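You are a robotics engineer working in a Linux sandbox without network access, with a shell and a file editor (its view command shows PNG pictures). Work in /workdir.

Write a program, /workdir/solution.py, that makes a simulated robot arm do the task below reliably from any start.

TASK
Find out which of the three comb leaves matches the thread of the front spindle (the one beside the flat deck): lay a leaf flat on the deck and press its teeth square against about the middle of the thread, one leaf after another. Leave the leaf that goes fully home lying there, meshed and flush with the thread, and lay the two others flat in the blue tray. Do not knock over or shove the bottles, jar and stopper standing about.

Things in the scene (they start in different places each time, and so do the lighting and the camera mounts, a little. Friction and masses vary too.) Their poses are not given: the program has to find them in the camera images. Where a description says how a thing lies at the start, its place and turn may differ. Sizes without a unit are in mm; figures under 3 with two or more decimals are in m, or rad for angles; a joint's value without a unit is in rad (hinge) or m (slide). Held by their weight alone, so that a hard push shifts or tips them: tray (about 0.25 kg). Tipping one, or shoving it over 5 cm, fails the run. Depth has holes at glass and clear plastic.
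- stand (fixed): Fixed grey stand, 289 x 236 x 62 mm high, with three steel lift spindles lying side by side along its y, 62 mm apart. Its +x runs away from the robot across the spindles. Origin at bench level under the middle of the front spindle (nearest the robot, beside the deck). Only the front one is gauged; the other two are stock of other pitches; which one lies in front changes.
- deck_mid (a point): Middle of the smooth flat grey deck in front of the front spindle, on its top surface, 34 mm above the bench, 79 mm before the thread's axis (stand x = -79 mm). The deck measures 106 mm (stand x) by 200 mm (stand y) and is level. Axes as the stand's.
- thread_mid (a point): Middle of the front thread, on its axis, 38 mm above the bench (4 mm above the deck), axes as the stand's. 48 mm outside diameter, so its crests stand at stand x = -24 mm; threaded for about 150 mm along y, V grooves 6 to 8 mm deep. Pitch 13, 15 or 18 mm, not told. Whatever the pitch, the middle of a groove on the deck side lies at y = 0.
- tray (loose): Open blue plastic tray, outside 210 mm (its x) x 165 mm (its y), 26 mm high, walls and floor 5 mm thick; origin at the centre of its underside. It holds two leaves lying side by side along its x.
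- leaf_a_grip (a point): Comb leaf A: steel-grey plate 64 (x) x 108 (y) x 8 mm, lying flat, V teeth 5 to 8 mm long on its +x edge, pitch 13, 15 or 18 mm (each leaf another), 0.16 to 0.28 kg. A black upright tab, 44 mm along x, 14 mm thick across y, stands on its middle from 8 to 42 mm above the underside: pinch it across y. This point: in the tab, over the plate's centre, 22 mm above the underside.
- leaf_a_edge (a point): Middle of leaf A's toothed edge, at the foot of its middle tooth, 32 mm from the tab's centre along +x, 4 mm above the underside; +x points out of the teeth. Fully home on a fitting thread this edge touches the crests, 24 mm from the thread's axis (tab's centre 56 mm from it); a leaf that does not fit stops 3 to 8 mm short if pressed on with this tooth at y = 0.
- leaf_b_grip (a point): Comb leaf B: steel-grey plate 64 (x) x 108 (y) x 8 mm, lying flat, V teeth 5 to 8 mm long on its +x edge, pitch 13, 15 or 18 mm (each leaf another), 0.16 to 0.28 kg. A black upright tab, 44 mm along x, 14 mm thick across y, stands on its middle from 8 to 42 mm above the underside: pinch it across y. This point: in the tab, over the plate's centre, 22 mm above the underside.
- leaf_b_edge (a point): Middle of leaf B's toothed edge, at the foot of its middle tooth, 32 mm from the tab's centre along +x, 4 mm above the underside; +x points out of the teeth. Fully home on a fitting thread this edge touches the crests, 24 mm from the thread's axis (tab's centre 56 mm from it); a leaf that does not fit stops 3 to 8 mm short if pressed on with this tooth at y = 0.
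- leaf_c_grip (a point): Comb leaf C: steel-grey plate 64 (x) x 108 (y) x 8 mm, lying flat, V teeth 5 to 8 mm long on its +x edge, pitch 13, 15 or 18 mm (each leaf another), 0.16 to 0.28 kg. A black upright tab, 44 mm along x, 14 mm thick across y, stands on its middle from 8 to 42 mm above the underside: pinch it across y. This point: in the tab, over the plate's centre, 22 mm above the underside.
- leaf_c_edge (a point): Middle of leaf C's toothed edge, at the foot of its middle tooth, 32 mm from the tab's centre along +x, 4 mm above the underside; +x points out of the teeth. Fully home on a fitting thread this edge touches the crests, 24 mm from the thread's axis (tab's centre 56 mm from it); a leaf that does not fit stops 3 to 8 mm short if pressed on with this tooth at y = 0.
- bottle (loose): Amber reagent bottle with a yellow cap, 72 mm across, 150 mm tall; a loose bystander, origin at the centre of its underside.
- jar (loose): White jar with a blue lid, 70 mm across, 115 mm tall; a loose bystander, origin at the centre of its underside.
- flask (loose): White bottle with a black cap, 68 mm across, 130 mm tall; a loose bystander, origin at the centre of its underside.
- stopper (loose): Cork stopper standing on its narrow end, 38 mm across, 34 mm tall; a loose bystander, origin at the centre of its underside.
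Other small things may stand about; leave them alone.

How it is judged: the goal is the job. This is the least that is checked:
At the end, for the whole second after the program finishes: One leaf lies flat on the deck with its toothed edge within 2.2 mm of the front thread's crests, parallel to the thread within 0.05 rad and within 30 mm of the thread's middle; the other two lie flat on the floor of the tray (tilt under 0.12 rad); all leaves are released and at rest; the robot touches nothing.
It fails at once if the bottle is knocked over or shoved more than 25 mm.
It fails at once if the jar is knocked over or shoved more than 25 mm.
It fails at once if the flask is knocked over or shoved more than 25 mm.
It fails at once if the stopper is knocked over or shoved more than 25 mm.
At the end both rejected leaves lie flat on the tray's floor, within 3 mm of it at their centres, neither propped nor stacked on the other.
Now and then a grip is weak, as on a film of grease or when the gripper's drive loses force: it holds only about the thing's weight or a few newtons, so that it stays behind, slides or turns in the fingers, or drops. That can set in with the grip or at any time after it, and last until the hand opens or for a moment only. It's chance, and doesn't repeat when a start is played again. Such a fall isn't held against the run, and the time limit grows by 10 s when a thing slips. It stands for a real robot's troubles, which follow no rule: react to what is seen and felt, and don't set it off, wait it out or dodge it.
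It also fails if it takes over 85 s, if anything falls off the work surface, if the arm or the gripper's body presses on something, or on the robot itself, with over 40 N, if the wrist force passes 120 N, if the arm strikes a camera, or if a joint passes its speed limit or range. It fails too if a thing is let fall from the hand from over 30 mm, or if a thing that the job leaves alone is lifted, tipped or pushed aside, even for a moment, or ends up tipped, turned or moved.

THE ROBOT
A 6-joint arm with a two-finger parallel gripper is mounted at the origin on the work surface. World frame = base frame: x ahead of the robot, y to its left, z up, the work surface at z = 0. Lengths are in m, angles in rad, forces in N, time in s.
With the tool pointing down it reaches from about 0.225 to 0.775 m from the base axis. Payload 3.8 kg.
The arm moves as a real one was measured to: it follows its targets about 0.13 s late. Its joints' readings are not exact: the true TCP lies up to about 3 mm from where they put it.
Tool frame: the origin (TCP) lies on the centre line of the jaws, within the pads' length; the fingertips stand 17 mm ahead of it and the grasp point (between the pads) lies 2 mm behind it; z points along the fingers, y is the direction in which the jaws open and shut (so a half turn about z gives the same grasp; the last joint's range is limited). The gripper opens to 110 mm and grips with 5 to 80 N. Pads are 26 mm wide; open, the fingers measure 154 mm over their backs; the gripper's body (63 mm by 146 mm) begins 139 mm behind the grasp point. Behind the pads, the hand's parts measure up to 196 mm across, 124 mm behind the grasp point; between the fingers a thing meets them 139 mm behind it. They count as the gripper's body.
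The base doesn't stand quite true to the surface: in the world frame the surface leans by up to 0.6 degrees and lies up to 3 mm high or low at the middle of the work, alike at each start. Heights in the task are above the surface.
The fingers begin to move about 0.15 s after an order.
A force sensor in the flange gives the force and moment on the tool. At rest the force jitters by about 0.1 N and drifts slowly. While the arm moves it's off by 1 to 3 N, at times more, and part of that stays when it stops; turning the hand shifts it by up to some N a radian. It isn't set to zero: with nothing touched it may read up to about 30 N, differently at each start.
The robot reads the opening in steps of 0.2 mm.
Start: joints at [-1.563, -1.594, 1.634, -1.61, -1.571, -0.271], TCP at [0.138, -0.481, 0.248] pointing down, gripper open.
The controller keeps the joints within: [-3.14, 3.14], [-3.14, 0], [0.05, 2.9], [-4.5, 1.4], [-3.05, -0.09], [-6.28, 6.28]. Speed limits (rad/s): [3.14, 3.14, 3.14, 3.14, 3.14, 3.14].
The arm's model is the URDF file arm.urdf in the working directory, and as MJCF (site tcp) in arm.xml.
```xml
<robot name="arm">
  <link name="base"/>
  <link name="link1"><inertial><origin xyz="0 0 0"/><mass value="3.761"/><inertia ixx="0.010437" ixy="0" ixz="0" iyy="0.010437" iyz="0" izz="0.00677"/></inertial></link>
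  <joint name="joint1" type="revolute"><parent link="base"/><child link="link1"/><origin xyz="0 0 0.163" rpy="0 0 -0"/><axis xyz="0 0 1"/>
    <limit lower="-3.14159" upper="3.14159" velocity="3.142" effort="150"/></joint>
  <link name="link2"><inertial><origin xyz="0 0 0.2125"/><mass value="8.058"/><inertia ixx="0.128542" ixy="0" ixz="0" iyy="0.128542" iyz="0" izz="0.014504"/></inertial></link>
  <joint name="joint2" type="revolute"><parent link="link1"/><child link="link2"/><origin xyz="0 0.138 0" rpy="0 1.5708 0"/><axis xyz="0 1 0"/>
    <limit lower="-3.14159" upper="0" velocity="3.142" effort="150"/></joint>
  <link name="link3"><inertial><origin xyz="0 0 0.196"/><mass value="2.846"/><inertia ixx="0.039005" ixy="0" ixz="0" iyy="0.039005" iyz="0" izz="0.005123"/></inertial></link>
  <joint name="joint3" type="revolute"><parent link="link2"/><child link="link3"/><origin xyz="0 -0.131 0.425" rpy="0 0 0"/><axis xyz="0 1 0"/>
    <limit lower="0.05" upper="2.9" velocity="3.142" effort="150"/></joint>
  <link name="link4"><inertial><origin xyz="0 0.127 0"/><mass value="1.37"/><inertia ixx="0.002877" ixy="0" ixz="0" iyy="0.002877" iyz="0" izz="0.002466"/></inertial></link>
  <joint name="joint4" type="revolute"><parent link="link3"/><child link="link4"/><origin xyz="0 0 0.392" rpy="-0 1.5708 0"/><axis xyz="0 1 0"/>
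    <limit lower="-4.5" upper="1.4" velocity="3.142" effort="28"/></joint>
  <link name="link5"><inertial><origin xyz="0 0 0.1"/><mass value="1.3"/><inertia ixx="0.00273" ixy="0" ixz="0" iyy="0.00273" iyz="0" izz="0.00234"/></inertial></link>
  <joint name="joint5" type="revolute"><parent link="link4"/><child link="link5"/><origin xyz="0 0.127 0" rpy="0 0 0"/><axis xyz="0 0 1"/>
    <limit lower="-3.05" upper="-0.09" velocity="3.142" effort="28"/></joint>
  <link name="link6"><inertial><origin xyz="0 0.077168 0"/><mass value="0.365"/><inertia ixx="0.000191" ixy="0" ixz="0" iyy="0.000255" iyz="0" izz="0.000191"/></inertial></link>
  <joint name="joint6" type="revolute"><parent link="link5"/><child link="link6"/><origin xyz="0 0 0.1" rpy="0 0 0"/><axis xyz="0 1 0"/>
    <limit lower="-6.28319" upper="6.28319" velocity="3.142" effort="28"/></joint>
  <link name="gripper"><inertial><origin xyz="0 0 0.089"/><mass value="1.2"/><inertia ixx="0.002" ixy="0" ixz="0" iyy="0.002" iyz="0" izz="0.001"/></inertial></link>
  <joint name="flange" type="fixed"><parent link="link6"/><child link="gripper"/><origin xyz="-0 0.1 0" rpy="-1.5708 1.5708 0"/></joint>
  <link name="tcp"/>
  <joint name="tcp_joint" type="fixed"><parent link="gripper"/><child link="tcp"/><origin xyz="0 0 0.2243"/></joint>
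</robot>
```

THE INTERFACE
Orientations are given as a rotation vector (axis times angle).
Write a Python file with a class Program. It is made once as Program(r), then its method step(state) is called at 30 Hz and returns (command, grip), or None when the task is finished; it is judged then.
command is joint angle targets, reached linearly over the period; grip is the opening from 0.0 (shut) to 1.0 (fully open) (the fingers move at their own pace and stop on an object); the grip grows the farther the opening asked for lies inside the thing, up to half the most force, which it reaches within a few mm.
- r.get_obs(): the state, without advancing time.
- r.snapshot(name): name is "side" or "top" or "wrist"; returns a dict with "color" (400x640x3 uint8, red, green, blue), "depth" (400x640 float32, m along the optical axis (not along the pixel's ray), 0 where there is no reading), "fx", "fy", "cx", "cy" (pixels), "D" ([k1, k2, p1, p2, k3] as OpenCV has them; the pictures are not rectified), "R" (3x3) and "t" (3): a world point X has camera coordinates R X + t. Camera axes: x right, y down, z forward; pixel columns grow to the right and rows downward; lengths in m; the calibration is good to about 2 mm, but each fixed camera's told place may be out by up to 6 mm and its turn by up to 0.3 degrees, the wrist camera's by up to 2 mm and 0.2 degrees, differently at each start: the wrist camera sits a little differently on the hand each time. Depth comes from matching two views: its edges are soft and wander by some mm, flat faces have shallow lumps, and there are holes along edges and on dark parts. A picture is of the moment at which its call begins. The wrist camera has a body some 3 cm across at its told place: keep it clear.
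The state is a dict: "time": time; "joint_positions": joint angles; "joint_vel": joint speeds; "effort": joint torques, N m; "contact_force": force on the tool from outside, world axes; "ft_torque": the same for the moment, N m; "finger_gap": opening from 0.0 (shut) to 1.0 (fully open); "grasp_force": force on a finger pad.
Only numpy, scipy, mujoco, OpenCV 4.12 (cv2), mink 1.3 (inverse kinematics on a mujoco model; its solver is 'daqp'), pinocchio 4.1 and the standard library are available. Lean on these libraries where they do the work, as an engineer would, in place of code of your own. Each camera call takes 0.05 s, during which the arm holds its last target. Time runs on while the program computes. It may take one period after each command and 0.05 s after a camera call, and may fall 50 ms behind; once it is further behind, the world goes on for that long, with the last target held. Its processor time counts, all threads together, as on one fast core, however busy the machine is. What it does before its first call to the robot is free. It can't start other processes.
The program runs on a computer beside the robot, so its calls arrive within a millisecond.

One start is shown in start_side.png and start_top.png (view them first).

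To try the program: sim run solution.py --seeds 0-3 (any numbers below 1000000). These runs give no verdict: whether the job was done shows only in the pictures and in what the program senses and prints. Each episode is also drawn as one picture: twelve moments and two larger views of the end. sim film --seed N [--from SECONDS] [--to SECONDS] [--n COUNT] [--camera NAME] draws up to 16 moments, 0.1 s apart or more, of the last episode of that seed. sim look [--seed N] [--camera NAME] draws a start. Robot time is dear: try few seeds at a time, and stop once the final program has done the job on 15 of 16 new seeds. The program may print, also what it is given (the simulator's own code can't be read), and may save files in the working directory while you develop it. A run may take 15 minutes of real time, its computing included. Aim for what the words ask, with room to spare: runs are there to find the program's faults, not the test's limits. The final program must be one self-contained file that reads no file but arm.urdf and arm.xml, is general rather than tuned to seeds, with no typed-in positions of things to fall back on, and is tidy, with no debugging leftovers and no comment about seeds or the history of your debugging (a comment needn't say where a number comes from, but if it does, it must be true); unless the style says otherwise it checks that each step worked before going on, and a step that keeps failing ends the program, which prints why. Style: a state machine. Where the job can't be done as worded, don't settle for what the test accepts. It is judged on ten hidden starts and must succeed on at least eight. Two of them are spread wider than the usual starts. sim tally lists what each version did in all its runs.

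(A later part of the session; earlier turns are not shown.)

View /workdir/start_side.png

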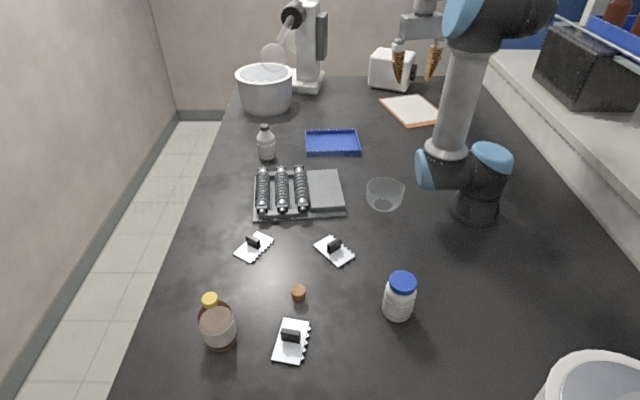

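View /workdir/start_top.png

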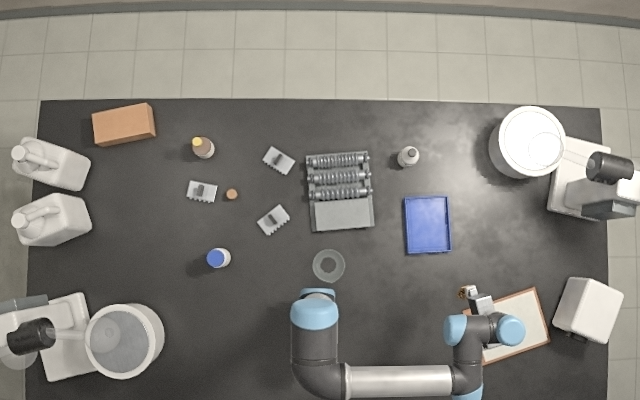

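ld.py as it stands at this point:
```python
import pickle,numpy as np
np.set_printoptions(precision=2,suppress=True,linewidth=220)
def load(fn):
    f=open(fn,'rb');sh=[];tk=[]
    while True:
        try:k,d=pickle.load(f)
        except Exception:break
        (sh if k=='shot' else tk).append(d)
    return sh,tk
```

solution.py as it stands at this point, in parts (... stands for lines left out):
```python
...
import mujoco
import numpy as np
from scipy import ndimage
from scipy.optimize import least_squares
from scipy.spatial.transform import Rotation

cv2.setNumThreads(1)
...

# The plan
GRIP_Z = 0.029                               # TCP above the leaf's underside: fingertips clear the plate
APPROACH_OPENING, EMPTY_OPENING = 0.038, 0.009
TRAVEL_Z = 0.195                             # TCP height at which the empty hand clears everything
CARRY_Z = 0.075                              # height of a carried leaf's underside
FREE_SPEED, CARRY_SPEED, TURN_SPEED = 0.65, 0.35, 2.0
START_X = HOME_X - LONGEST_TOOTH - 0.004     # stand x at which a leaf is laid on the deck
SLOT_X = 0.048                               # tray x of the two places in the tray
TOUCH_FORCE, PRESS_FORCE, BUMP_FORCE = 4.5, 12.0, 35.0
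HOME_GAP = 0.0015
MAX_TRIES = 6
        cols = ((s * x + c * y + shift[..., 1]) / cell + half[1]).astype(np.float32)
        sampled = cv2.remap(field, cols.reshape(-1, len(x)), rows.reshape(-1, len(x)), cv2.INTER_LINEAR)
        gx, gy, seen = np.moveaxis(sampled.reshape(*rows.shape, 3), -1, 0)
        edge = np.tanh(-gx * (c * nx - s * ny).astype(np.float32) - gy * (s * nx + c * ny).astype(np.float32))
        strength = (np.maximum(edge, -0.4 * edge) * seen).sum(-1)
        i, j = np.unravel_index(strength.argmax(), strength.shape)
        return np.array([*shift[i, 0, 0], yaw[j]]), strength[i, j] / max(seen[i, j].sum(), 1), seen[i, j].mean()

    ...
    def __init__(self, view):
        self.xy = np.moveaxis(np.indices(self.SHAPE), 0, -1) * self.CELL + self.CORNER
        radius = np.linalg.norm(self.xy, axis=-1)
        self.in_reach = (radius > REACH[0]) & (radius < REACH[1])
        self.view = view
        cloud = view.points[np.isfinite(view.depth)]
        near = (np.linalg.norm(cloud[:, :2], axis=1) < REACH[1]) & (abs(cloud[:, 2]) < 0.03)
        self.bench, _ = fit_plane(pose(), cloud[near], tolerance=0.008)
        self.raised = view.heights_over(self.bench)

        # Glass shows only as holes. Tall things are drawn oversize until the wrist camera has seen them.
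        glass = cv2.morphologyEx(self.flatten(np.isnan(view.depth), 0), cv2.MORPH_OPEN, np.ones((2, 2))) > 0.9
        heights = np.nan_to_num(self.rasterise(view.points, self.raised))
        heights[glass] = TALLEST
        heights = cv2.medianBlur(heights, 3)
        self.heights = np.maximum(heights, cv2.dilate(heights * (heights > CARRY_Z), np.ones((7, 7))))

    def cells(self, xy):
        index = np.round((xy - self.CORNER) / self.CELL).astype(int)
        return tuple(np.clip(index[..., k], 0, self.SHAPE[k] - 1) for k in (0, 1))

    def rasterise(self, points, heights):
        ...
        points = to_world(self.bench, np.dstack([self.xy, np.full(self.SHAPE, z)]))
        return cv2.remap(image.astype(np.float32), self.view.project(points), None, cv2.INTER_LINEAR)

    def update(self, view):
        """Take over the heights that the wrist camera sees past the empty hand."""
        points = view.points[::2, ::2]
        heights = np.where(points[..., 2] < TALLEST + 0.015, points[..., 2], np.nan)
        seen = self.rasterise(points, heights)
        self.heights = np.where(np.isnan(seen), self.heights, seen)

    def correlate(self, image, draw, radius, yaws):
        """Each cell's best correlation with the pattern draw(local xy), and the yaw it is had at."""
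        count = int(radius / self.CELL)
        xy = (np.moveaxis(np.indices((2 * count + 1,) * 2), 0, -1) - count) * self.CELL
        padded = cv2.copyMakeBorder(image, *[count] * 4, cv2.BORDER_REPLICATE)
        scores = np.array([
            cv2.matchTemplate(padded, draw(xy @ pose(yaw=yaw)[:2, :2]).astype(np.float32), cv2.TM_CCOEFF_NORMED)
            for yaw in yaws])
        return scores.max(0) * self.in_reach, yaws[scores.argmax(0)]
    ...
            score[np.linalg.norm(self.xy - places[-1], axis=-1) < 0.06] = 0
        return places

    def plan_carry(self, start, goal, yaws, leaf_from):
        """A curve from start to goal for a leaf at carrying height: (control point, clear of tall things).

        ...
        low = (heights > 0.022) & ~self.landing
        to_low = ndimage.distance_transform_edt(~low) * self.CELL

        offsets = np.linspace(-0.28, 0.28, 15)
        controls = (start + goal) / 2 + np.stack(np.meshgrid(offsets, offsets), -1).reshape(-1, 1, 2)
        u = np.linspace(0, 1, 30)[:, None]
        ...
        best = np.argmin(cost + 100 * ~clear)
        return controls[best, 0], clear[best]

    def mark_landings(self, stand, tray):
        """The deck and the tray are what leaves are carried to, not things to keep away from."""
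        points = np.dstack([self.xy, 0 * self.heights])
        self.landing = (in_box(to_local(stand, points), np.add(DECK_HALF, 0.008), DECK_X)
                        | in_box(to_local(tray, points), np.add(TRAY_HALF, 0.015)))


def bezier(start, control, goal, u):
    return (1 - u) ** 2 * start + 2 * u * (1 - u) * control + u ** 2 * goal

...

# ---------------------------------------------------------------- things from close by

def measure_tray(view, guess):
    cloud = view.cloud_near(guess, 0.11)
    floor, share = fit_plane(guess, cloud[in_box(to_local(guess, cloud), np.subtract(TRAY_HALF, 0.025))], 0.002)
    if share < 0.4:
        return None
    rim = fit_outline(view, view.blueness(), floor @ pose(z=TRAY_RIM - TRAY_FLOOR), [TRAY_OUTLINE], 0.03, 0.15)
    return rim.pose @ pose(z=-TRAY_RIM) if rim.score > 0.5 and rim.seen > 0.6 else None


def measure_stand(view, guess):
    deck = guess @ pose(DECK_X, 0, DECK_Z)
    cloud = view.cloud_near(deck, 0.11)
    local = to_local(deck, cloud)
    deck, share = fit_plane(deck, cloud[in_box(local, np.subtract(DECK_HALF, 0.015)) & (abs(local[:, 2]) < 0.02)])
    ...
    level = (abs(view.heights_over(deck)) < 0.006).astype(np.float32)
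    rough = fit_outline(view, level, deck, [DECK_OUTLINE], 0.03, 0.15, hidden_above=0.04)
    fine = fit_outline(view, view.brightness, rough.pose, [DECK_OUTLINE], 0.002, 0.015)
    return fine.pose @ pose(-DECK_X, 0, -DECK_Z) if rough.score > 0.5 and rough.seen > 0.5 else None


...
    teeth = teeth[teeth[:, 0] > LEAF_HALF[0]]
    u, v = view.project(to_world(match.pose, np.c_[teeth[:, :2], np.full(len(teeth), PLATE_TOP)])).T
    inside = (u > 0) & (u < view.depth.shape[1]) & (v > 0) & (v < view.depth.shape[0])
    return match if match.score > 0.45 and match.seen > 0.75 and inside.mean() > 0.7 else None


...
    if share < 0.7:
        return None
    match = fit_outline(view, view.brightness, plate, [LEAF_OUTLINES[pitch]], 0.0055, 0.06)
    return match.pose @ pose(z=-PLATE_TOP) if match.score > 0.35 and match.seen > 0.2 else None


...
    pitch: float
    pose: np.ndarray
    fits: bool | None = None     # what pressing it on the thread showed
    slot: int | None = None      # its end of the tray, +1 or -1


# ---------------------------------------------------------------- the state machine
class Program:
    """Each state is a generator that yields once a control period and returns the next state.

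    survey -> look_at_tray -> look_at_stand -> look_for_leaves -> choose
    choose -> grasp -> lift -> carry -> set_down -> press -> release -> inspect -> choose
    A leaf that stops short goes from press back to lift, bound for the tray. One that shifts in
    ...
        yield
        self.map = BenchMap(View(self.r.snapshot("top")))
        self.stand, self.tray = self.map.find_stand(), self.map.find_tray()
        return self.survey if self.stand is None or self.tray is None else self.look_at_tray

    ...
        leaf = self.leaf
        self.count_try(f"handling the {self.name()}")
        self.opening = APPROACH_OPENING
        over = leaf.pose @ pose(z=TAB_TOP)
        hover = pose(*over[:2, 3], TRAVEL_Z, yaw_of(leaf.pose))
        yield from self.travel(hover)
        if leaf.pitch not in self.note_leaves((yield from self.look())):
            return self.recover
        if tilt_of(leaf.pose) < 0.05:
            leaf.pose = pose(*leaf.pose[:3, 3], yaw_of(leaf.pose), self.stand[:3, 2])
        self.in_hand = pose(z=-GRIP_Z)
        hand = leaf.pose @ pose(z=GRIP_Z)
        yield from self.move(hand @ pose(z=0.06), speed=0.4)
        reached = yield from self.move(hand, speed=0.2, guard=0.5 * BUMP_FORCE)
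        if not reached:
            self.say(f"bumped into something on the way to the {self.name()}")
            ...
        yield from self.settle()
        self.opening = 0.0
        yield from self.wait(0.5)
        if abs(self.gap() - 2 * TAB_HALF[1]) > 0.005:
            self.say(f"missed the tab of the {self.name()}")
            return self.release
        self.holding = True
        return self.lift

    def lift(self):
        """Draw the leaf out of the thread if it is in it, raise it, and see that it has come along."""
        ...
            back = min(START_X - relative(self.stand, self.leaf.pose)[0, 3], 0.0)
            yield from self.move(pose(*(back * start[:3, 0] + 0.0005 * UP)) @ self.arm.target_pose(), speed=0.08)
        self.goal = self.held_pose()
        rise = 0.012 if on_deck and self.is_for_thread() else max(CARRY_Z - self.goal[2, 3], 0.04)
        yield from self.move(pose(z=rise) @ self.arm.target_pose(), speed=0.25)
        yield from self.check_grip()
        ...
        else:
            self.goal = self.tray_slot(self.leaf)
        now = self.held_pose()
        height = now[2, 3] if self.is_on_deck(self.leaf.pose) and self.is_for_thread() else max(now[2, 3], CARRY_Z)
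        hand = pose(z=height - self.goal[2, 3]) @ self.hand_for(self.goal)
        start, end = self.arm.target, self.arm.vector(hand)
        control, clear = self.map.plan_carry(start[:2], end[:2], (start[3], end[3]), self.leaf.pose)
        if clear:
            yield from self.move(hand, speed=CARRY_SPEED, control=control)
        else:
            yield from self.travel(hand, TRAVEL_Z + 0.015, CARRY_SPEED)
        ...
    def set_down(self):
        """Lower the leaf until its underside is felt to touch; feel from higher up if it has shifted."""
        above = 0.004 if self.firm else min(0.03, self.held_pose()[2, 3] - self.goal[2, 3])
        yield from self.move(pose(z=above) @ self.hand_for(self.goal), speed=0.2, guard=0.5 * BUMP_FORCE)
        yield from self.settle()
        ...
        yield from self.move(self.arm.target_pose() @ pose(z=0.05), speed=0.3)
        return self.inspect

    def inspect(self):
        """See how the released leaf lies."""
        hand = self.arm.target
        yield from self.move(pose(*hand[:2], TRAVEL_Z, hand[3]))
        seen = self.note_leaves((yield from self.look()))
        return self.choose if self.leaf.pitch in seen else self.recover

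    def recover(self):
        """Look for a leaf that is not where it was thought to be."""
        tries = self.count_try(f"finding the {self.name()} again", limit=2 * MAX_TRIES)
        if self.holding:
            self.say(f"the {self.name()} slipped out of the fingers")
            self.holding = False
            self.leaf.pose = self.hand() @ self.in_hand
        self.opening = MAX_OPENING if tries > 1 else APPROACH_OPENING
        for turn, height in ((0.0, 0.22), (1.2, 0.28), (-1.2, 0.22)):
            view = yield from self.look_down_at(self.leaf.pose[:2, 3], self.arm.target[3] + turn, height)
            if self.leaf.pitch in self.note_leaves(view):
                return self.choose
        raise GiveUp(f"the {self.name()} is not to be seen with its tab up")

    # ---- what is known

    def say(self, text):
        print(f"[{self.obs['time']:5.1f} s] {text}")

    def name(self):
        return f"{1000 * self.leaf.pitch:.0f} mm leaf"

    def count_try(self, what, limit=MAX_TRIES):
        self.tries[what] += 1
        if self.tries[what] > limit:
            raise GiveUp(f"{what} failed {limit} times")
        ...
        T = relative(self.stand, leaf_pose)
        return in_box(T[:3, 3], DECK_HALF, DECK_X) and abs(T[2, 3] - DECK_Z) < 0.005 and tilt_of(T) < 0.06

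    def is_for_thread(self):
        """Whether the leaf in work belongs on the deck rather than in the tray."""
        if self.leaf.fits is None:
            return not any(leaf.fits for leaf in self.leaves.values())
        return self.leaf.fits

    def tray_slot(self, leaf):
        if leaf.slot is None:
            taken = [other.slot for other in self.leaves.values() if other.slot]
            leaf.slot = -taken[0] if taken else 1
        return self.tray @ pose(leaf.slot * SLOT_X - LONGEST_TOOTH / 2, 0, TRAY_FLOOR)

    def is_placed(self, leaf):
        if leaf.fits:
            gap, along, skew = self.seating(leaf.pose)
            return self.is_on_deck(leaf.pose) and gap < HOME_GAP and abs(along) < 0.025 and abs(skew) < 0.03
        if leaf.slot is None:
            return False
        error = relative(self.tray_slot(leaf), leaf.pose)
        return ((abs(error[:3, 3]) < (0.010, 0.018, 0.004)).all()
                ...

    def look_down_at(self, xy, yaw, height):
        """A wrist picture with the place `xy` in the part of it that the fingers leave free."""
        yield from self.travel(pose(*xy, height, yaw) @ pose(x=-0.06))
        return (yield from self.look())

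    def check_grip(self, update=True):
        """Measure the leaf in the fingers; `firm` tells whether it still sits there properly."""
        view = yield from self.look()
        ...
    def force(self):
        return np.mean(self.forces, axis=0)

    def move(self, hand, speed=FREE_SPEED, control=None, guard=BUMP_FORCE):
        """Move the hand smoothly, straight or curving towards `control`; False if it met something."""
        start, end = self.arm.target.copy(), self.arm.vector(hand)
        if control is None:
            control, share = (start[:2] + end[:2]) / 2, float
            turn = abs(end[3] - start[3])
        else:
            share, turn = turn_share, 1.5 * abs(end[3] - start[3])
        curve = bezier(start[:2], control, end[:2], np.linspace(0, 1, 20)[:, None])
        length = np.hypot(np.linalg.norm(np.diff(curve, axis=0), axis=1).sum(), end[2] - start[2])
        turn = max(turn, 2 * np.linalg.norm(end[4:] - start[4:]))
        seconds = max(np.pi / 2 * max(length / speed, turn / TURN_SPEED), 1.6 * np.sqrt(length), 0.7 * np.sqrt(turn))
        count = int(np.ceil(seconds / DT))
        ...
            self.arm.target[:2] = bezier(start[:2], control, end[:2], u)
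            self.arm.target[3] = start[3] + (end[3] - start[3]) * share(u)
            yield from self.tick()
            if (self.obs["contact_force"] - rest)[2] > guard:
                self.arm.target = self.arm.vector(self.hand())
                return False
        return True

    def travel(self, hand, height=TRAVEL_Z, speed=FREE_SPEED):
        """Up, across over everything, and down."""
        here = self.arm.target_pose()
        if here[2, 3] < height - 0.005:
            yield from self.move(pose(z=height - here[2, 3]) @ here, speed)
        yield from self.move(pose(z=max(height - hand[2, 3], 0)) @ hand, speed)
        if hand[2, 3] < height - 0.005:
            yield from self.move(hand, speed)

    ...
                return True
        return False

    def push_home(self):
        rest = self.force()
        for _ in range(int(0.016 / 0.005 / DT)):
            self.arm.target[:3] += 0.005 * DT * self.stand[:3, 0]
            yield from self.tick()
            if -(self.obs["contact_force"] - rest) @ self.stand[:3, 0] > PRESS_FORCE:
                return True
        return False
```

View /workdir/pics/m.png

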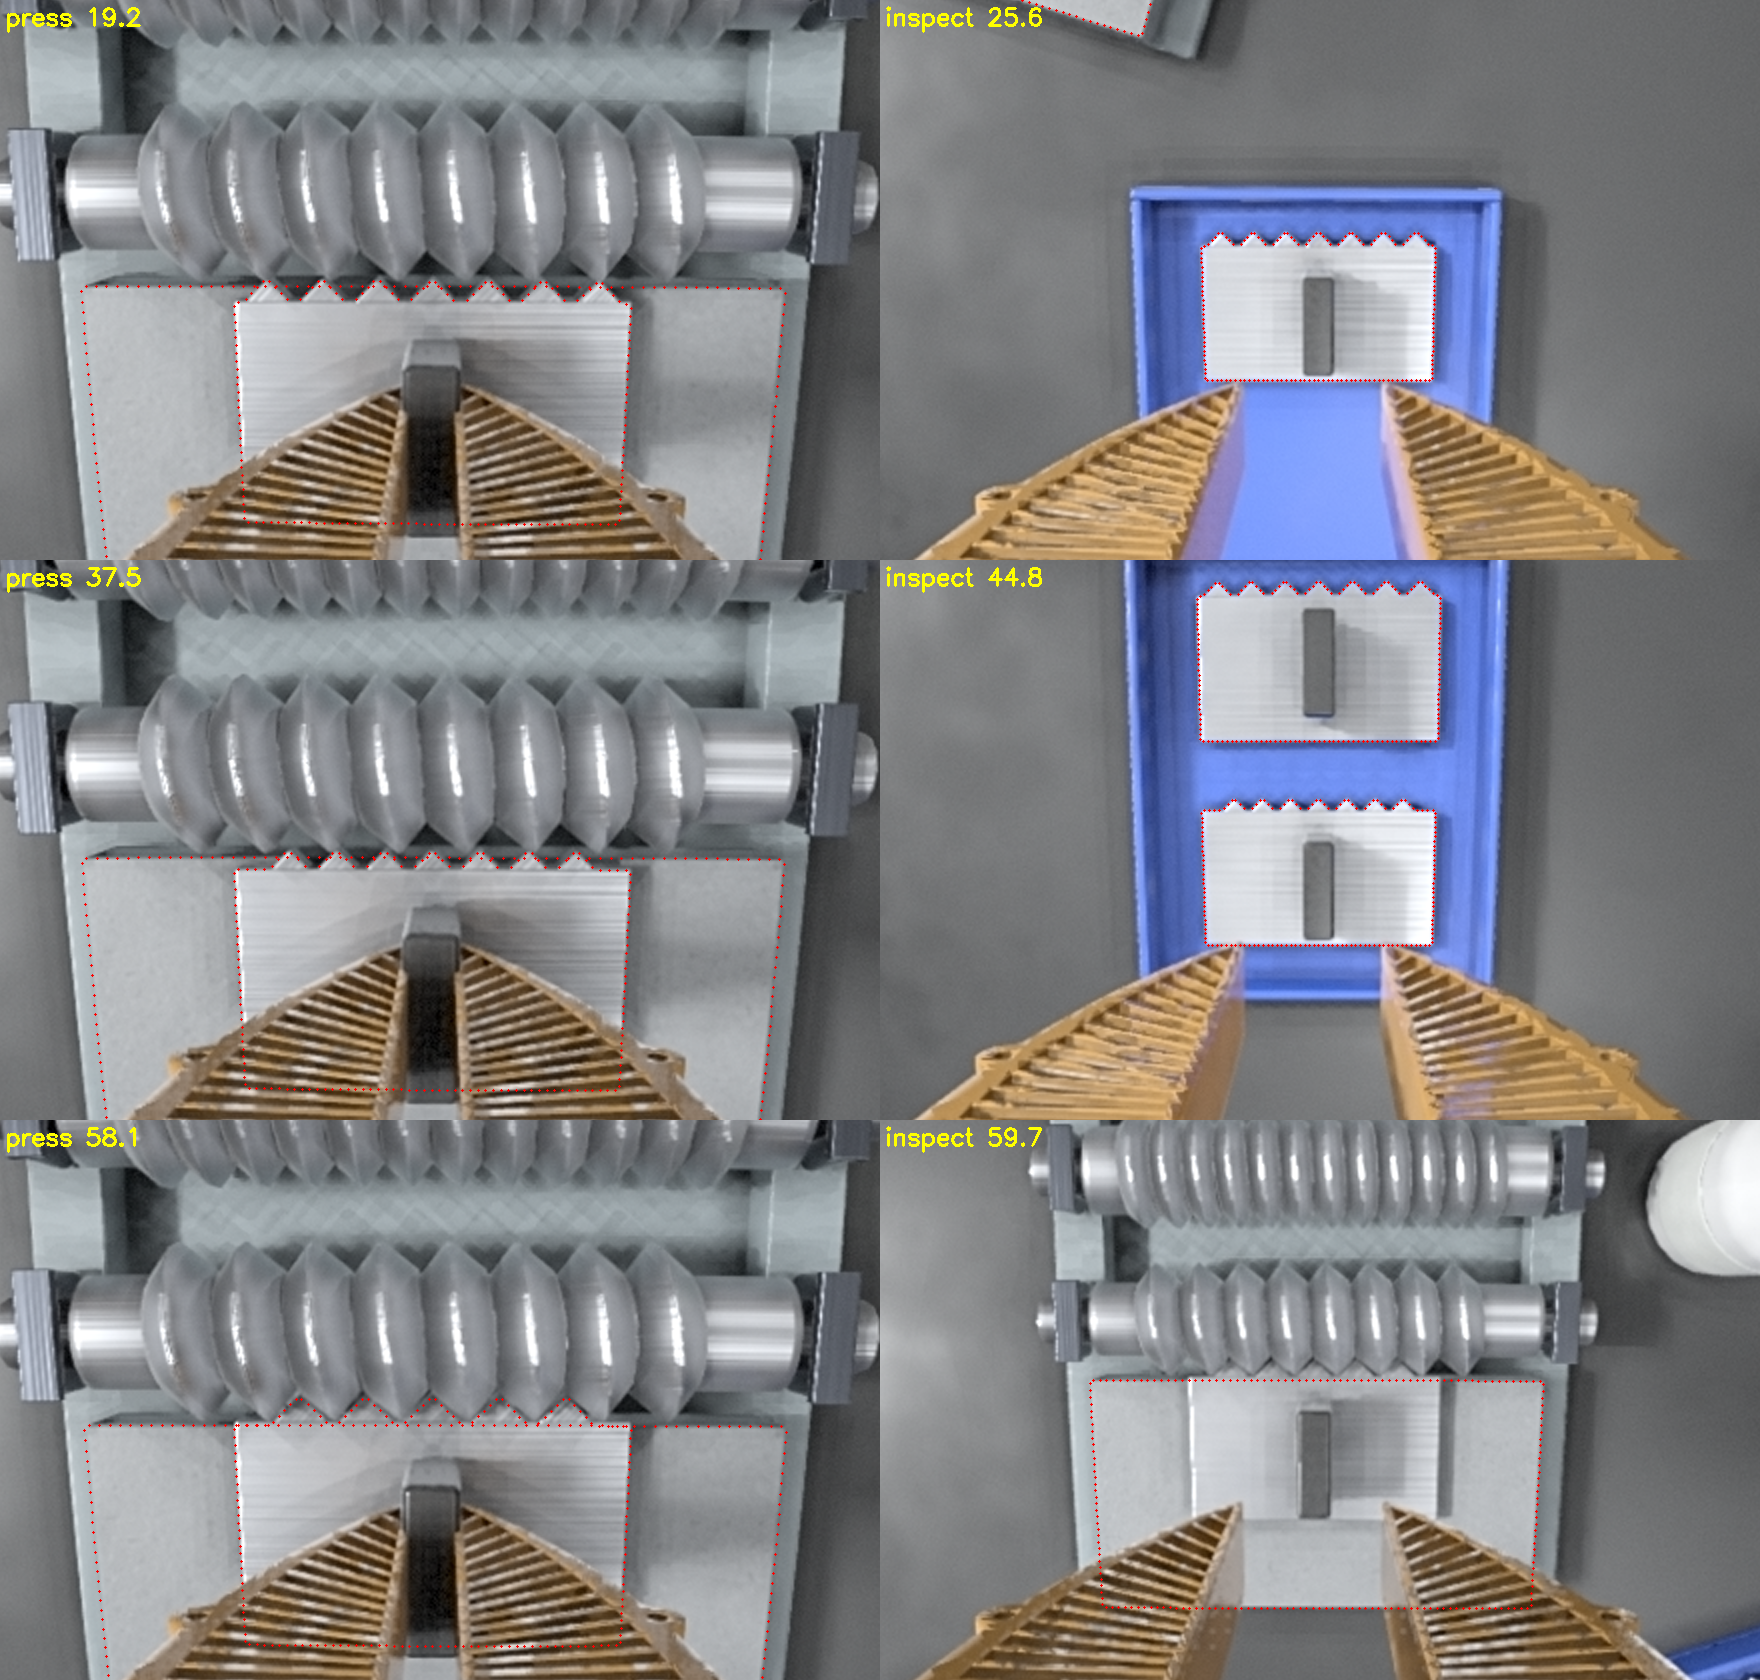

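```bash
cd /workdir; cat > t1.py <<'E'
import sys,cv2,numpy as np,solution as S
from ld import load
sh,tk=load(sys.argv[1])
m=S.BenchMap(S.View(sh[0]));ims=[]
def show(): return cv2.resize(cv2.applyColorMap(np.clip(m.heights/.15*255,0,255).astype(np.uint8),cv2.COLORMAP_TURBO)[::-1,::-1],None,fx=2,fy=2,interpolation=0)
ims.append(show())
for s in sh[1:]:
    v=S.View(s)
    if not s['holding'] and s['hand'][2,3]>.18: m.update(v)
    if s['state']=='lift' and len(ims)<4: ims.append(show())
    if s['state'] in('look_at_stand','press','inspect','recover') or s['state']=='carry':
        st=sh[-1]['stand'];d=st@S.pose(S.DECK_X,0,S.DECK_Z)
        k=S.fit_outline(v,v.brightness,d,[S.DECK_OUTLINE],.002,.015,hidden_above=.005);r=S.relative(d,k.pose)
        print(s['state'],'%.1f'%s['time'],np.r_[r[:2,3],S.yaw_of(r)]*1000,'%.2f %.2f'%(k.score,k.seen))
cv2.imwrite('pics/m.png',np.vstack([np.hstack(ims[:2]),np.hstack(ims[2:4])]))
E
python3 t1.py data/r_1275895875.pkl
```

View /workdir/pics/m.png

```text
look_at_stand 2.9 [ 0.   0.1 -3. ] 0.85 0.74
look_at_stand 3.7 [0. 0. 0.] 0.84 0.72
carry 16.1 [-0.6 -0.   0. ] 0.61 0.62
press 19.2 [-0.2 -0.   0. ] 0.58 0.46
carry 22.1 [-2.3   0.5  17.25] 0.94 0.15
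inspect 25.6 [-0.6 -0.4  0. ] 0.98 0.32
carry 34.0 [-0.6  0.1  0. ] 0.61 0.63
press 37.5 [-0.2  0.8  0. ] 0.61 0.42
carry 41.4 [ -2.5   -2.5  -18.75] 0.00 0.00
inspect 44.8 [ -2.5   -2.5  -18.75] 0.00 0.00
carry 53.9 [-0.5  0.1 -3. ] 0.59 0.62
press 58.1 [-0.3  0.4  3. ] 0.60 0.40
inspect 59.7 [ 0.  -0.1  3. ] 0.75 0.44
recover 60.5 [0.   0.2  2.25] 0.78 0.81
recover 61.9 [ 1.6  -1.6   2.25] 0.84 0.77
recover 64.1 [0.2 0.  0. ] 0.77 0.81
recover 65.7 [0.1 0.1 1.5] 0.77 0.81
recover 67.2 [0.2 0.  0. ] 0.77 0.81
recover 68.6 [ 1.4 -1.9  0. ] 0.83 0.80
recover 70.8 [ 0.1 -0.   0. ] 0.77 0.81
```

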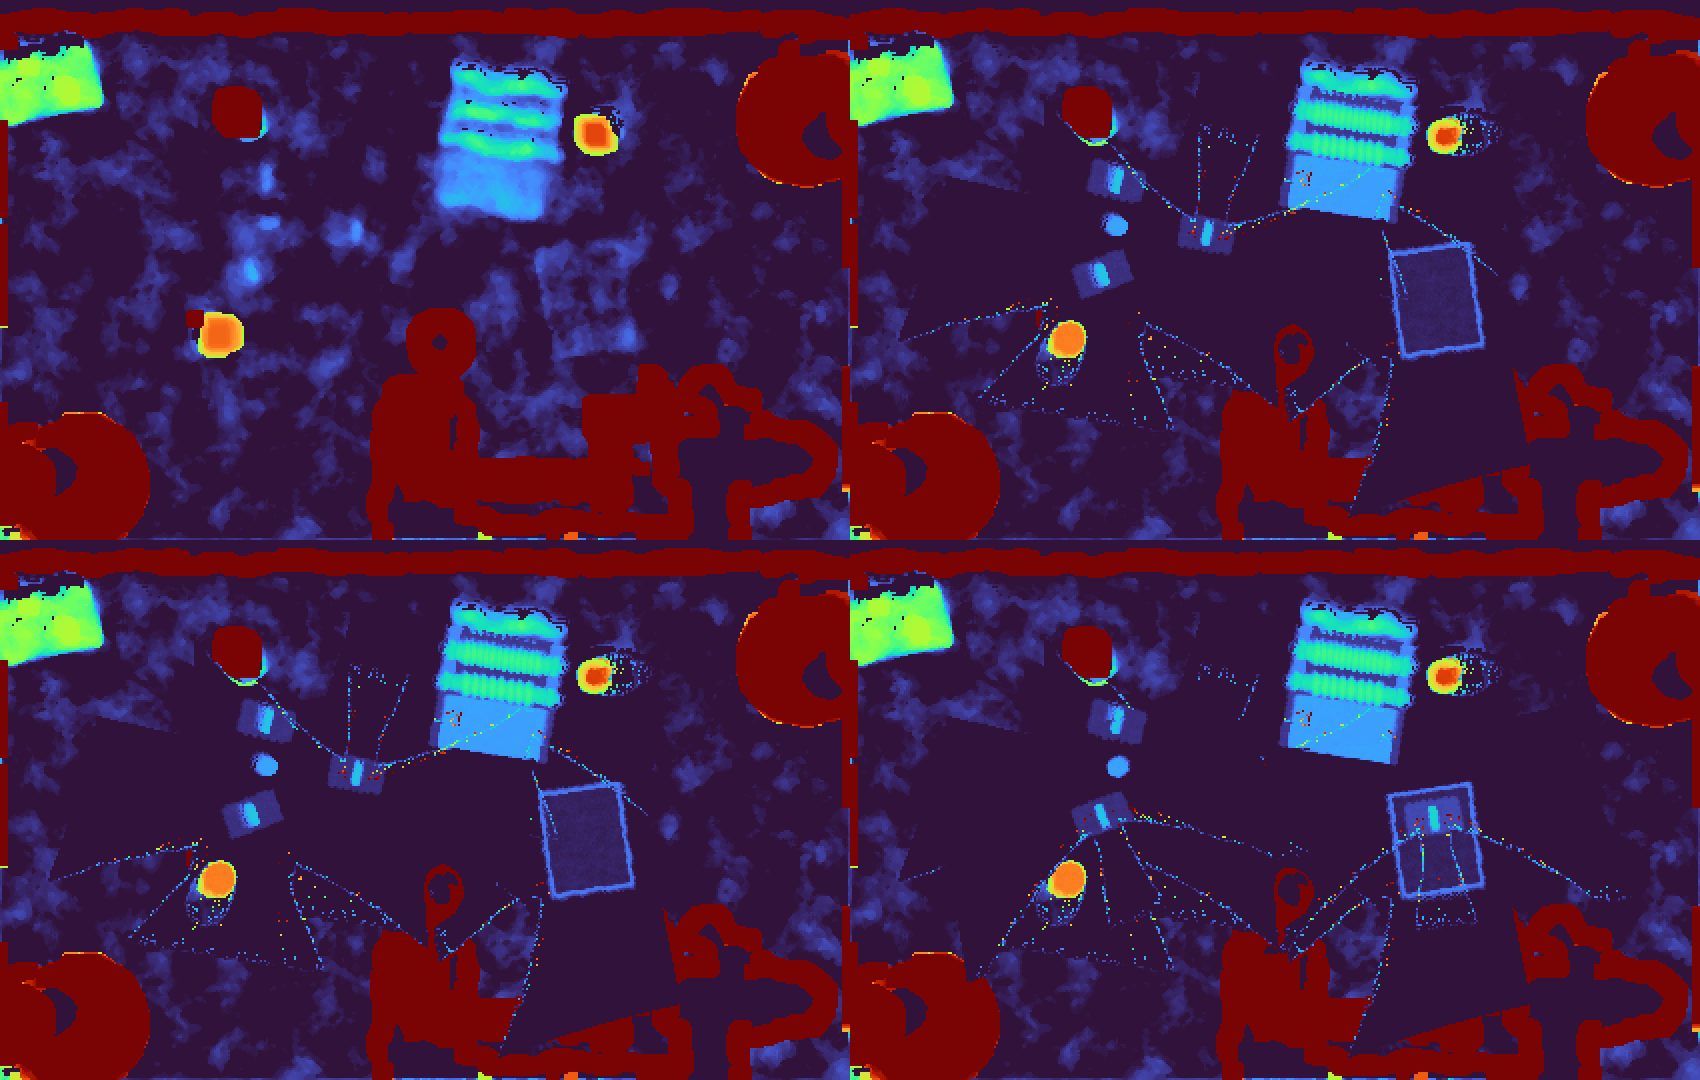

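```bash
cd /workdir; cat > ed.py <<'E'
def edit(pairs,fn='solution.py'):
    s=open(fn).read()
    for a,b in pairs:
        assert s.count(a)==1,(s.count(a),a)
        s=s.replace(a,b)
    open(fn,'w').write(s)
def between(a,b,new,fn='solution.py'):
    s=open(fn).read();i=s.index(a);j=s.index(b,i) if b else len(s)
    open(fn,'w').write(s[:i]+new+s[j:])
E
cat > e1.py <<'E'
from ed import *
edit([
("from scipy.optimize import least_squares\n",""),
("APPROACH_OPENING, EMPTY_OPENING = 0.038, 0.009","APPROACH_OPENING, EMPTY_OPENING = 0.038, 0.007\nLOOK_BACK = 0.028                            # the hand stands this far behind a leaf to see all of it"),
("4.5, 12.0, 35.0","4.5, 14.0, 18.0"),
("""        edge = np.tanh(-gx * (c * nx - s * ny).astype(np.float32) - gy * (s * nx + c * ny).astype(np.float32))
        strength = (np.maximum(edge, -0.4 * edge) * seen).sum(-1)
""","""        edge = -gx * (c * nx - s * ny).astype(np.float32) - gy * (s * nx + c * ny).astype(np.float32)
        strength = (np.maximum(edge, -0.4 * edge) / (1 + abs(edge)) * seen).sum(-1)
"""),
])
between("        # Glass shows only as holes.","    def cells(","""        # Glass shows only as holes. Tall things are drawn oversize until the wrist camera has seen them.
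        holes = (self.flatten(np.isnan(view.depth), 0) > 0.5).astype(np.uint8)
        self.glass = cv2.morphologyEx(holes, cv2.MORPH_OPEN, np.ones((3, 3))) > 0
        below_arm = np.where(self.raised < 0.22, self.raised, np.nan)
        heights = cv2.medianBlur(np.nan_to_num(self.rasterise(view.points, below_arm)), 3)
        heights[self.glass] = TALLEST
        self.heights = np.maximum(heights, cv2.dilate(heights * (heights > CARRY_Z), np.ones((7, 7))))
        self.landing = np.zeros(self.SHAPE, bool)

""")
between("    def update(self, view):","    def correlate(","""    def update(self, view):
        \"\"\"Take over the heights that the wrist camera sees past the empty hand.\"\"\"
        z = view.points[..., 2]
        hand = cv2.dilate((z > TALLEST + 0.015).astype(np.uint8), np.ones((21, 21))) > 0
        seen = self.rasterise(view.points[::2, ::2], np.where(hand, np.nan, z)[::2, ::2])
        self.heights = np.where(np.isnan(seen) | self.glass, self.heights, seen)

    def covered_by(self, T, half, centre_x=0.0):
        return in_box(to_local(T, np.dstack([self.xy, np.full(self.SHAPE, T[2, 3])])), half, centre_x)

    def take_away(self, leaf_pose):
        self.heights[self.covered_by(leaf_pose, np.add(LEAF_HALF, 0.004))] = 0

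""")
between("    def plan_carry(","        offsets = np.linspace(-0.28","""    def plan_carry(self, start, goal, yaws):
        \"\"\"A curve from start to goal for a leaf at carrying height: (control point, clear of tall things).

        It keeps away from tall things, and where it can it does not pass over low ones either,
        since a leaf that slips would land on them.
        \"\"\"
        heights = cv2.medianBlur(self.heights, 3) - self.bench[2, 3]
        low = heights > np.where(self.landing, TAB_TOP, 0.022)
        to_tall = ndimage.distance_transform_edt(heights < CARRY_Z - 0.003) * self.CELL
        to_low = ndimage.distance_transform_edt(~low) * self.CELL

""")
between("    def mark_landings(","def bezier(","""    def mark_landings(self, stand, tray):
        \"\"\"The deck and the tray are what leaves are carried to, not things to keep away from.\"\"\"
        self.bench[2, 3] = stand[2, 3]
        self.landing = (self.covered_by(stand, np.add(DECK_HALF, 0.008), DECK_X)
                        | self.covered_by(tray, np.add(TRAY_HALF, 0.015)))


""")
between("def measure_tray(","def measure_stand(",'''def measure_tray(view, guess):
    cloud = view.cloud_near(guess, 0.11)
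    floor, share = fit_plane(guess, cloud[in_box(to_local(guess, cloud), np.subtract(TRAY_HALF, 0.025))], 0.002)
    return match_tray_rim(view, floor @ pose(z=-TRAY_FLOOR)) if share > 0.4 else None


def match_tray_rim(view, guess):
    rim = fit_outline(view, view.blueness(), guess @ pose(z=TRAY_RIM), [TRAY_OUTLINE], 0.03, 0.15)
    return rim.pose @ pose(z=-TRAY_RIM) if rim.score > 0.4 and rim.seen > 0.6 else None


''')
edit([
("    slot: int | None = None      # its end of the tray, +1 or -1\n","    seated: bool = False         # seen lying home on the thread after it was let go\n    slot: float | None = None    # tray x of its place in the tray\n"),
("""        over = leaf.pose @ pose(z=TAB_TOP)
        hover = pose(*over[:2, 3], TRAVEL_Z, yaw_of(leaf.pose))
        yield from self.travel(hover)
        if leaf.pitch not in self.note_leaves((yield from self.look())):
""","""        if leaf.pitch not in (yield from self.look_at_leaf()):
"""),
("speed=0.2, guard=0.5 * BUMP_FORCE)\n        if not reached","speed=0.2)\n        if not reached"),
("speed=0.2, guard=0.5 * BUMP_FORCE)","speed=0.2)"),
("control=None, guard=BUMP_FORCE)","control=None)"),
("[2] > guard:","[2] > BUMP_FORCE and end[2] < start[2] - 0.002:"),
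("if abs(self.gap() - 2 * TAB_HALF[1]) > 0.005:","if not EMPTY_OPENING < self.gap() < 2 * TAB_HALF[1] + 0.004:"),
("        self.holding = True\n","        self.holding = True\n        self.map.take_away(leaf.pose)\n"),
("rise = 0.012 if on_deck and self.is_for_thread() else","rise = 0.012 if self.is_lined_up() else"),
("if self.is_on_deck(self.leaf.pose) and self.is_for_thread() else max","if self.is_lined_up() else max"),
("(start[3], end[3]), self.leaf.pose)","(start[3], end[3]))"),
("    def is_for_thread(self):",'''    def is_lined_up(self):
        """Whether the leaf in work is to be pressed and was picked up facing the thread on the deck."""
        return self.is_for_thread() and self.is_on_deck(self.leaf.pose) and abs(self.seating(self.leaf.pose)[2]) < 0.06

    def is_for_thread(self):'''),
("    def check_grip(",'''    def look_at_leaf(self):
        """Look at the leaf in work with the hand turned as for grasping it; returns the pitches seen."""
        tab = self.leaf.pose @ pose(z=TAB_TOP)
        yield from self.travel(pose(*tab[:2, 3], TRAVEL_Z, yaw_of(tab)) @ pose(x=-LOOK_BACK))
        return self.note_leaves((yield from self.look()))

    def check_grip('''),
])
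between("    def inspect(self):","    # ---- what is known",'''    def inspect(self):
        """See how the released leaf lies."""
        leaf = self.leaf
        hand = self.arm.target
        yield from self.move(pose(*hand[:2], TRAVEL_Z, hand[3]) @ pose(x=-LOOK_BACK))
        if leaf.pitch not in self.note_leaves((yield from self.look())):
            return self.recover
        if leaf.fits:
            gap, along, skew = self.seating(leaf.pose)
            leaf.seated = self.is_on_deck(leaf.pose) and gap < HOME_GAP and abs(along) < 0.02 and abs(skew) < 0.03
            self.say(f"{self.name()} let go: {1000 * gap:.1f} mm from the crests, skew {skew:.3f} rad")
        return self.choose

    def recover(self):
        """Look for a leaf that is not where it was thought to be."""
        self.count_try(f"finding the {self.name()} again")
        if self.holding:
            self.say(f"the {self.name()} slipped out of the fingers")
            self.holding = False
            self.leaf.pose = self.hand() @ self.in_hand
        self.opening = APPROACH_OPENING
        for turn, height in ((0.0, 0.22), (1.2, 0.28), (1.2, 0.22)):
            yaw = self.arm.target[3]
            view = yield from self.look_down_at(self.leaf.pose[:2, 3], yaw - np.copysign(turn, yaw), height)
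            tray = match_tray_rim(view, self.tray)
            self.tray = self.tray if tray is None else tray
            if self.leaf.pitch in self.note_leaves(view):
                return self.choose
        raise GiveUp(f"the {self.name()} is not to be seen with its tab up")

''')
between("    def tray_slot(","        if leaf.slot is None:\n            return False",'''    def tray_slot(self, leaf):
        """The leaf's place in the tray. The end away from the deck is filled first."""
        if leaf.slot is None:
            taken = [other.slot for other in self.leaves.values() if other.slot]
            deck = to_local(self.tray, to_world(self.stand, np.array([START_X, 0, 0])))
            leaf.slot = -taken[0] if taken else -np.copysign(SLOT_X, deck[0])
        return self.tray @ pose(leaf.slot - LONGEST_TOOTH / 2, 0, TRAY_FLOOR)

    def is_placed(self, leaf):
        if leaf.fits:
            return leaf.seated
''')
edit([("""        yield from self.travel(pose(*xy, height, yaw) @ pose(x=-0.06))
""","""        hand = pose(*xy, height, yaw) @ pose(x=-0.06)
        radius = np.linalg.norm(hand[:2, 3])
        hand[:2, 3] *= np.clip(radius, 0.26, 0.74) / radius
        yield from self.travel(hand)
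"""),
("        self.in_reach = (radius > REACH[0]) & (radius < REACH[1])\n","        self.in_reach = (radius > REACH[0]) & (radius < REACH[1]) & (self.xy[..., 0] > 0.15)\n"),
("""        yield from self.move(pose(z=max(height - hand[2, 3], 0)) @ hand, speed)
""","""        middle = (here[:2, 3] + hand[:2, 3]) / 2
        wanted = min(0.35, np.linalg.norm(here[:2, 3]), np.linalg.norm(hand[:2, 3]))
        control = middle * max(1, 2 * wanted / np.linalg.norm(middle) - 1)
        yield from self.move(pose(z=max(height - hand[2, 3], 0)) @ hand, speed, control)
"""),
('"""Up, across over everything, and down."""','"""Up, across over everything and round the base, and down."""'),
("speed=CARRY_SPEED, control=control)","CARRY_SPEED, control, turn_share)"),
("speed=FREE_SPEED, control=None)","speed=FREE_SPEED, control=None, share=float)"),
("""            control, share = (start[:2] + end[:2]) / 2, float
            turn = abs(end[3] - start[3])
        else:
            share, turn = turn_share, 1.5 * abs(end[3] - start[3])
""","""            control = (start[:2] + end[:2]) / 2
"""),
("turn = max(turn, 2 * np.linalg.norm(end[4:] - start[4:]))","turn = max(abs(end[3] - start[3]) * (share(0.55) - share(0.45)) / 0.1, 2 * np.linalg.norm(end[4:] - start[4:]))"),
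])
between("    def push_home(",None,'''    def push_home(self):
        """Push the leaf at the thread, giving way sideways so that its teeth find the grooves.

        Returns whether the thread pushed back firmly.
        """
        rest = self.force()
        start, shift, firm_ticks = self.arm.target[:3].copy(), np.zeros(3), 0
        for _ in range(round(5 / DT)):
            force = (self.obs["contact_force"] - rest) @ self.stand[:3, :3]
            firm_ticks += -force[0] > 0.7 * PRESS_FORCE
            if firm_ticks * DT > 0.3 or shift[0] > HOME_X - START_X + 0.005:
                break
            shift[0] += 0.0005 * (PRESS_FORCE + force[0]) * DT
            shift[1] = np.clip(shift[1] + 0.0004 * force[1] * DT * (abs(force[1]) > 1), -0.0015, 0.0015)
            self.arm.target[:3] = start + self.stand[:3, :3] @ shift
            yield from self.tick()
        return -force[0] > 0.7 * PRESS_FORCE
''')
E
python3 e1.py; cat > t2.py <<'E'
import sys,cv2,numpy as np,solution as S
from ld import load
orig=S.fit_outline
def spy(view,image,T,outlines,*a,**k):
    m=orig(view,image,T,outlines,*a,**k)
    o=[round(float(orig(view,image,T,[x],*a,**k).score),2) for x in outlines] if len(outlines)>1 else ''
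    print('      fit %.2f seen %.2f'%(m.score,m.seen),o);return m
S.fit_outline=spy
sh,tk=load(sys.argv[1]);m=S.BenchMap(S.View(sh[0]))
for s in sh[1:]:
    v=S.View(s);print(s['state'],'%.1f'%s['time'])
    if s['state']=='look_at_tray': S.measure_tray(v,s['tray'])
    elif s['state']=='look_at_stand': S.measure_stand(v,s['stand'])
    elif s['holding']:
        T=S.measure_held_leaf(v,s['hand']@s['in_hand'],s['pitch'])
        if T is not None: h=S.relative(s['hand'],T);r=S.relative(s['stand'],T);print('   hand',np.r_[h[:3,3],S.yaw_of(h),h[:2,2]]*1000,'stand',np.r_[r[:3,3],S.yaw_of(r)]*1000)
    else:
        for p,k in S.find_leaves(v).items(): r=S.relative(s['stand'],k.pose);print('   ',p,np.r_[r[:3,3],S.yaw_of(r),r[:2,2]]*1000)
E
sed -i 's/match.score > 0.45 and/match.score > 0.3 and/; s/match.score > 0.35 and match.seen > 0.2/match.score > 0.25 and match.seen > 0.2/; s/rough.score > 0.5/rough.score > 0.4/' solution.py; python3 t2.py data/r_1275895875.pkl
```

```text
look_at_tray 1.5
      fit 0.50 seen 1.00 
look_at_stand 2.9
      fit 0.50 seen 0.82 
      fit 0.60 seen 0.77 
look_at_stand 3.7
      fit 0.59 seen 0.77 
      fit 0.58 seen 0.76 
look_for_leaves 5.4
      fit 0.74 seen 0.97 [0.59, 0.56, 0.74, 0.48, 0.47, 0.45]
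      fit 0.75 seen 1.00 [0.62, 0.75, 0.59, 0.53, 0.51, 0.49]
    0.018 [-136.06  447.02    0.65 3075.29    2.06   -1.21]
    0.015 [-212.56  254.46    0.54 3109.82   -3.37   -1.93]
look_for_leaves 6.5
      fit 0.77 seen 0.66 [0.55, 0.77, 0.51, 0.6, 0.6, 0.6]
      fit 0.76 seen 1.00 [0.56, 0.54, 0.53, 0.76, 0.61, 0.61]
    0.013 [-325.9   449.05    0.85  522.35   -1.97   -4.75]
grasp 9.4
      fit 0.79 seen 0.99 [0.58, 0.56, 0.55, 0.79, 0.63, 0.63]
      fit 0.76 seen 0.78 [0.58, 0.76, 0.55, 0.56, 0.55, 0.54]
      fit 0.78 seen 0.73 [0.58, 0.54, 0.78, 0.56, 0.54, 0.54]
    0.013 [-322.55  447.55    0.91  521.82   -3.73   -5.31]
    0.015 [-209.53  254.22    0.44 3109.33   -1.     -5.21]
lift 12.2
      fit 0.82 seen 0.58 
   hand [  0.77  -0.09 -28.94  -3.     7.18   2.36] stand [-210.22  254.35   77.66 3108.61]
carry 16.1
      fit 0.63 seen 0.58 
   hand [  0.44   0.18 -29.02  -4.5    4.82   3.11] stand [-68.63   0.26  77.47   0.75]
press 19.2
      fit 0.74 seen 0.58 
   hand [  0.5    0.14 -28.83  -3.75   5.97   0.1 ] stand [-61.42   0.05  34.24  -0.81]
lift 20.1
      fit 0.64 seen 0.58 
   hand [  0.49   0.14 -28.9   -3.     7.35   0.24] stand [-66.68   0.    77.51   0.01]
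carry 22.1
      fit 0.78 seen 0.58 
   hand [  0.79   0.12 -28.91  -3.75   4.79   1.74] stand [-227.2  -206.6    77.39  296.85]
inspect 25.6
      fit 0.69 seen 0.79 [0.5, 0.49, 0.48, 0.52, 0.69, 0.49]
    0.015 [-226.01 -207.81    5.43  308.62   -1.36    1.73]
grasp 27.5
      fit 0.76 seen 0.81 [0.57, 0.56, 0.55, 0.76, 0.56, 0.56]
    0.013 [-325.09  447.76    0.81  528.97    2.59   -0.82]
lift 30.2
      fit 0.77 seen 0.55 
   hand [ -0.74  -0.07 -28.96   5.25   7.02   0.47] stand [-325.99  447.7    77.88  518.47]
carry 34.0
      fit 0.61 seen 0.55 
   hand [ -1.38   0.13 -28.9    0.75   8.37   0.65] stand [-68.95   0.29  77.53  -6.02]
press 37.5
      fit 0.72 seen 0.55 
   hand [ -1.4    0.2  -28.84  -1.5    2.13  -0.12] stand [-60.09   0.15  34.08  -0.  ]
lift 38.4
      fit 0.62 seen 0.55 
   hand [ -1.41   0.2  -28.92  -1.5    4.4    0.12] stand [-66.66   0.01  77.42   0.02]
carry 41.4
      fit 0.77 seen 0.55 
   hand [ -1.15   0.2  -28.87  -3.     5.81  -0.34] stand [-319.   -234.66   77.54  294.72]
inspect 44.8
      fit 0.72 seen 1.00 [0.49, 0.47, 0.46, 0.58, 0.72, 0.55]
      fit 0.71 seen 0.80 [0.51, 0.49, 0.49, 0.71, 0.51, 0.51]
    0.015 [-226.76 -207.7     5.45  305.65    2.47    2.81]
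    0.013 [-317.95 -235.97    5.48  303.64   -1.9     2.21]
grasp 47.3
      fit 0.75 seen 0.78 [0.57, 0.53, 0.75, 0.52, 0.51, 0.49]
    0.018 [-132.29  447.26    0.56 3076.71   -2.62   -5.75]
lift 50.0
      fit 0.80 seen 0.59 
   hand [  0.9   -0.22 -28.97  -4.5    8.1    2.28] stand [-132.59  447.43   77.65 3077.81]
carry 53.9
      fit 0.61 seen 0.58 
   hand [  0.51   0.04 -28.98  -1.5    4.04   2.68] stand [-68.78   0.41  77.49 -10.48]
press 58.1
      fit 0.57 seen 0.57 
   hand [ -0.15   0.06 -28.77  -1.5    0.94   0.94] stand [-56.73   0.58  34.09   0.34]
inspect 59.7
      fit 0.50 seen 0.59 [0.43, 0.41, 0.4, 0.51, 0.5, 0.5]
recover 60.5
      fit 0.46 seen 0.95 [0.4, 0.37, 0.38, 0.46, 0.45, 0.45]
      fit 0.73 seen 0.56 [0.51, 0.48, 0.5, 0.52, 0.73, 0.48]
    0.013 [-55.07   1.33  34.1    1.66   3.15  -0.81]
recover 61.9
      fit 0.48 seen 0.97 [0.41, 0.38, 0.39, 0.48, 0.48, 0.51]
    0.013 [-53.96  -0.57  34.12   2.21  -2.22  -2.03]
grasp 63.3
      fit 0.53 seen 0.55 [0.43, 0.42, 0.41, 0.51, 0.53, 0.5]
recover 64.1
      fit 0.46 seen 0.97 [0.4, 0.38, 0.38, 0.46, 0.45, 0.45]
      fit 0.73 seen 0.55 [0.5, 0.49, 0.5, 0.51, 0.73, 0.48]
    0.013 [-55.03   1.33  34.12   1.85  -0.03  -0.28]
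grasp 64.8
      fit 0.50 seen 0.60 [0.43, 0.42, 0.41, 0.49, 0.5, 0.49]
recover 65.7
      fit 0.46 seen 0.96 [0.4, 0.37, 0.38, 0.46, 0.45, 0.46]
    0.013 [-55.     1.41  34.19   3.6    2.62  -0.09]
grasp 66.5
      fit 0.50 seen 0.67 [0.43, 0.42, 0.41, 0.5, 0.5, 0.5]
recover 67.2
      fit 0.46 seen 0.90 [0.4, 0.37, 0.38, 0.46, 0.46, 0.45]
    0.015 [-55.01   1.24  34.22  -1.23  -0.07   0.69]
recover 68.6
      fit 0.47 seen 0.95 [0.39, 0.36, 0.37, 0.47, 0.47, 0.47]
      fit 0.69 seen 0.91 [0.5, 0.49, 0.48, 0.55, 0.69, 0.52]
    0.013 [-53.94  -0.52  34.13   5.29   4.44  -1.39]
    0.015 [-223.51 -208.72    5.32  308.44   -0.41    0.27]
grasp 70.0
      fit 0.50 seen 0.57 [0.45, 0.43, 0.42, 0.5, 0.5, 0.52]
recover 70.8
      fit 0.45 seen 0.97 [0.39, 0.36, 0.37, 0.45, 0.43, 0.43]
    0.013 [-54.98   1.24  34.21   0.87  -1.01   1.02]
```

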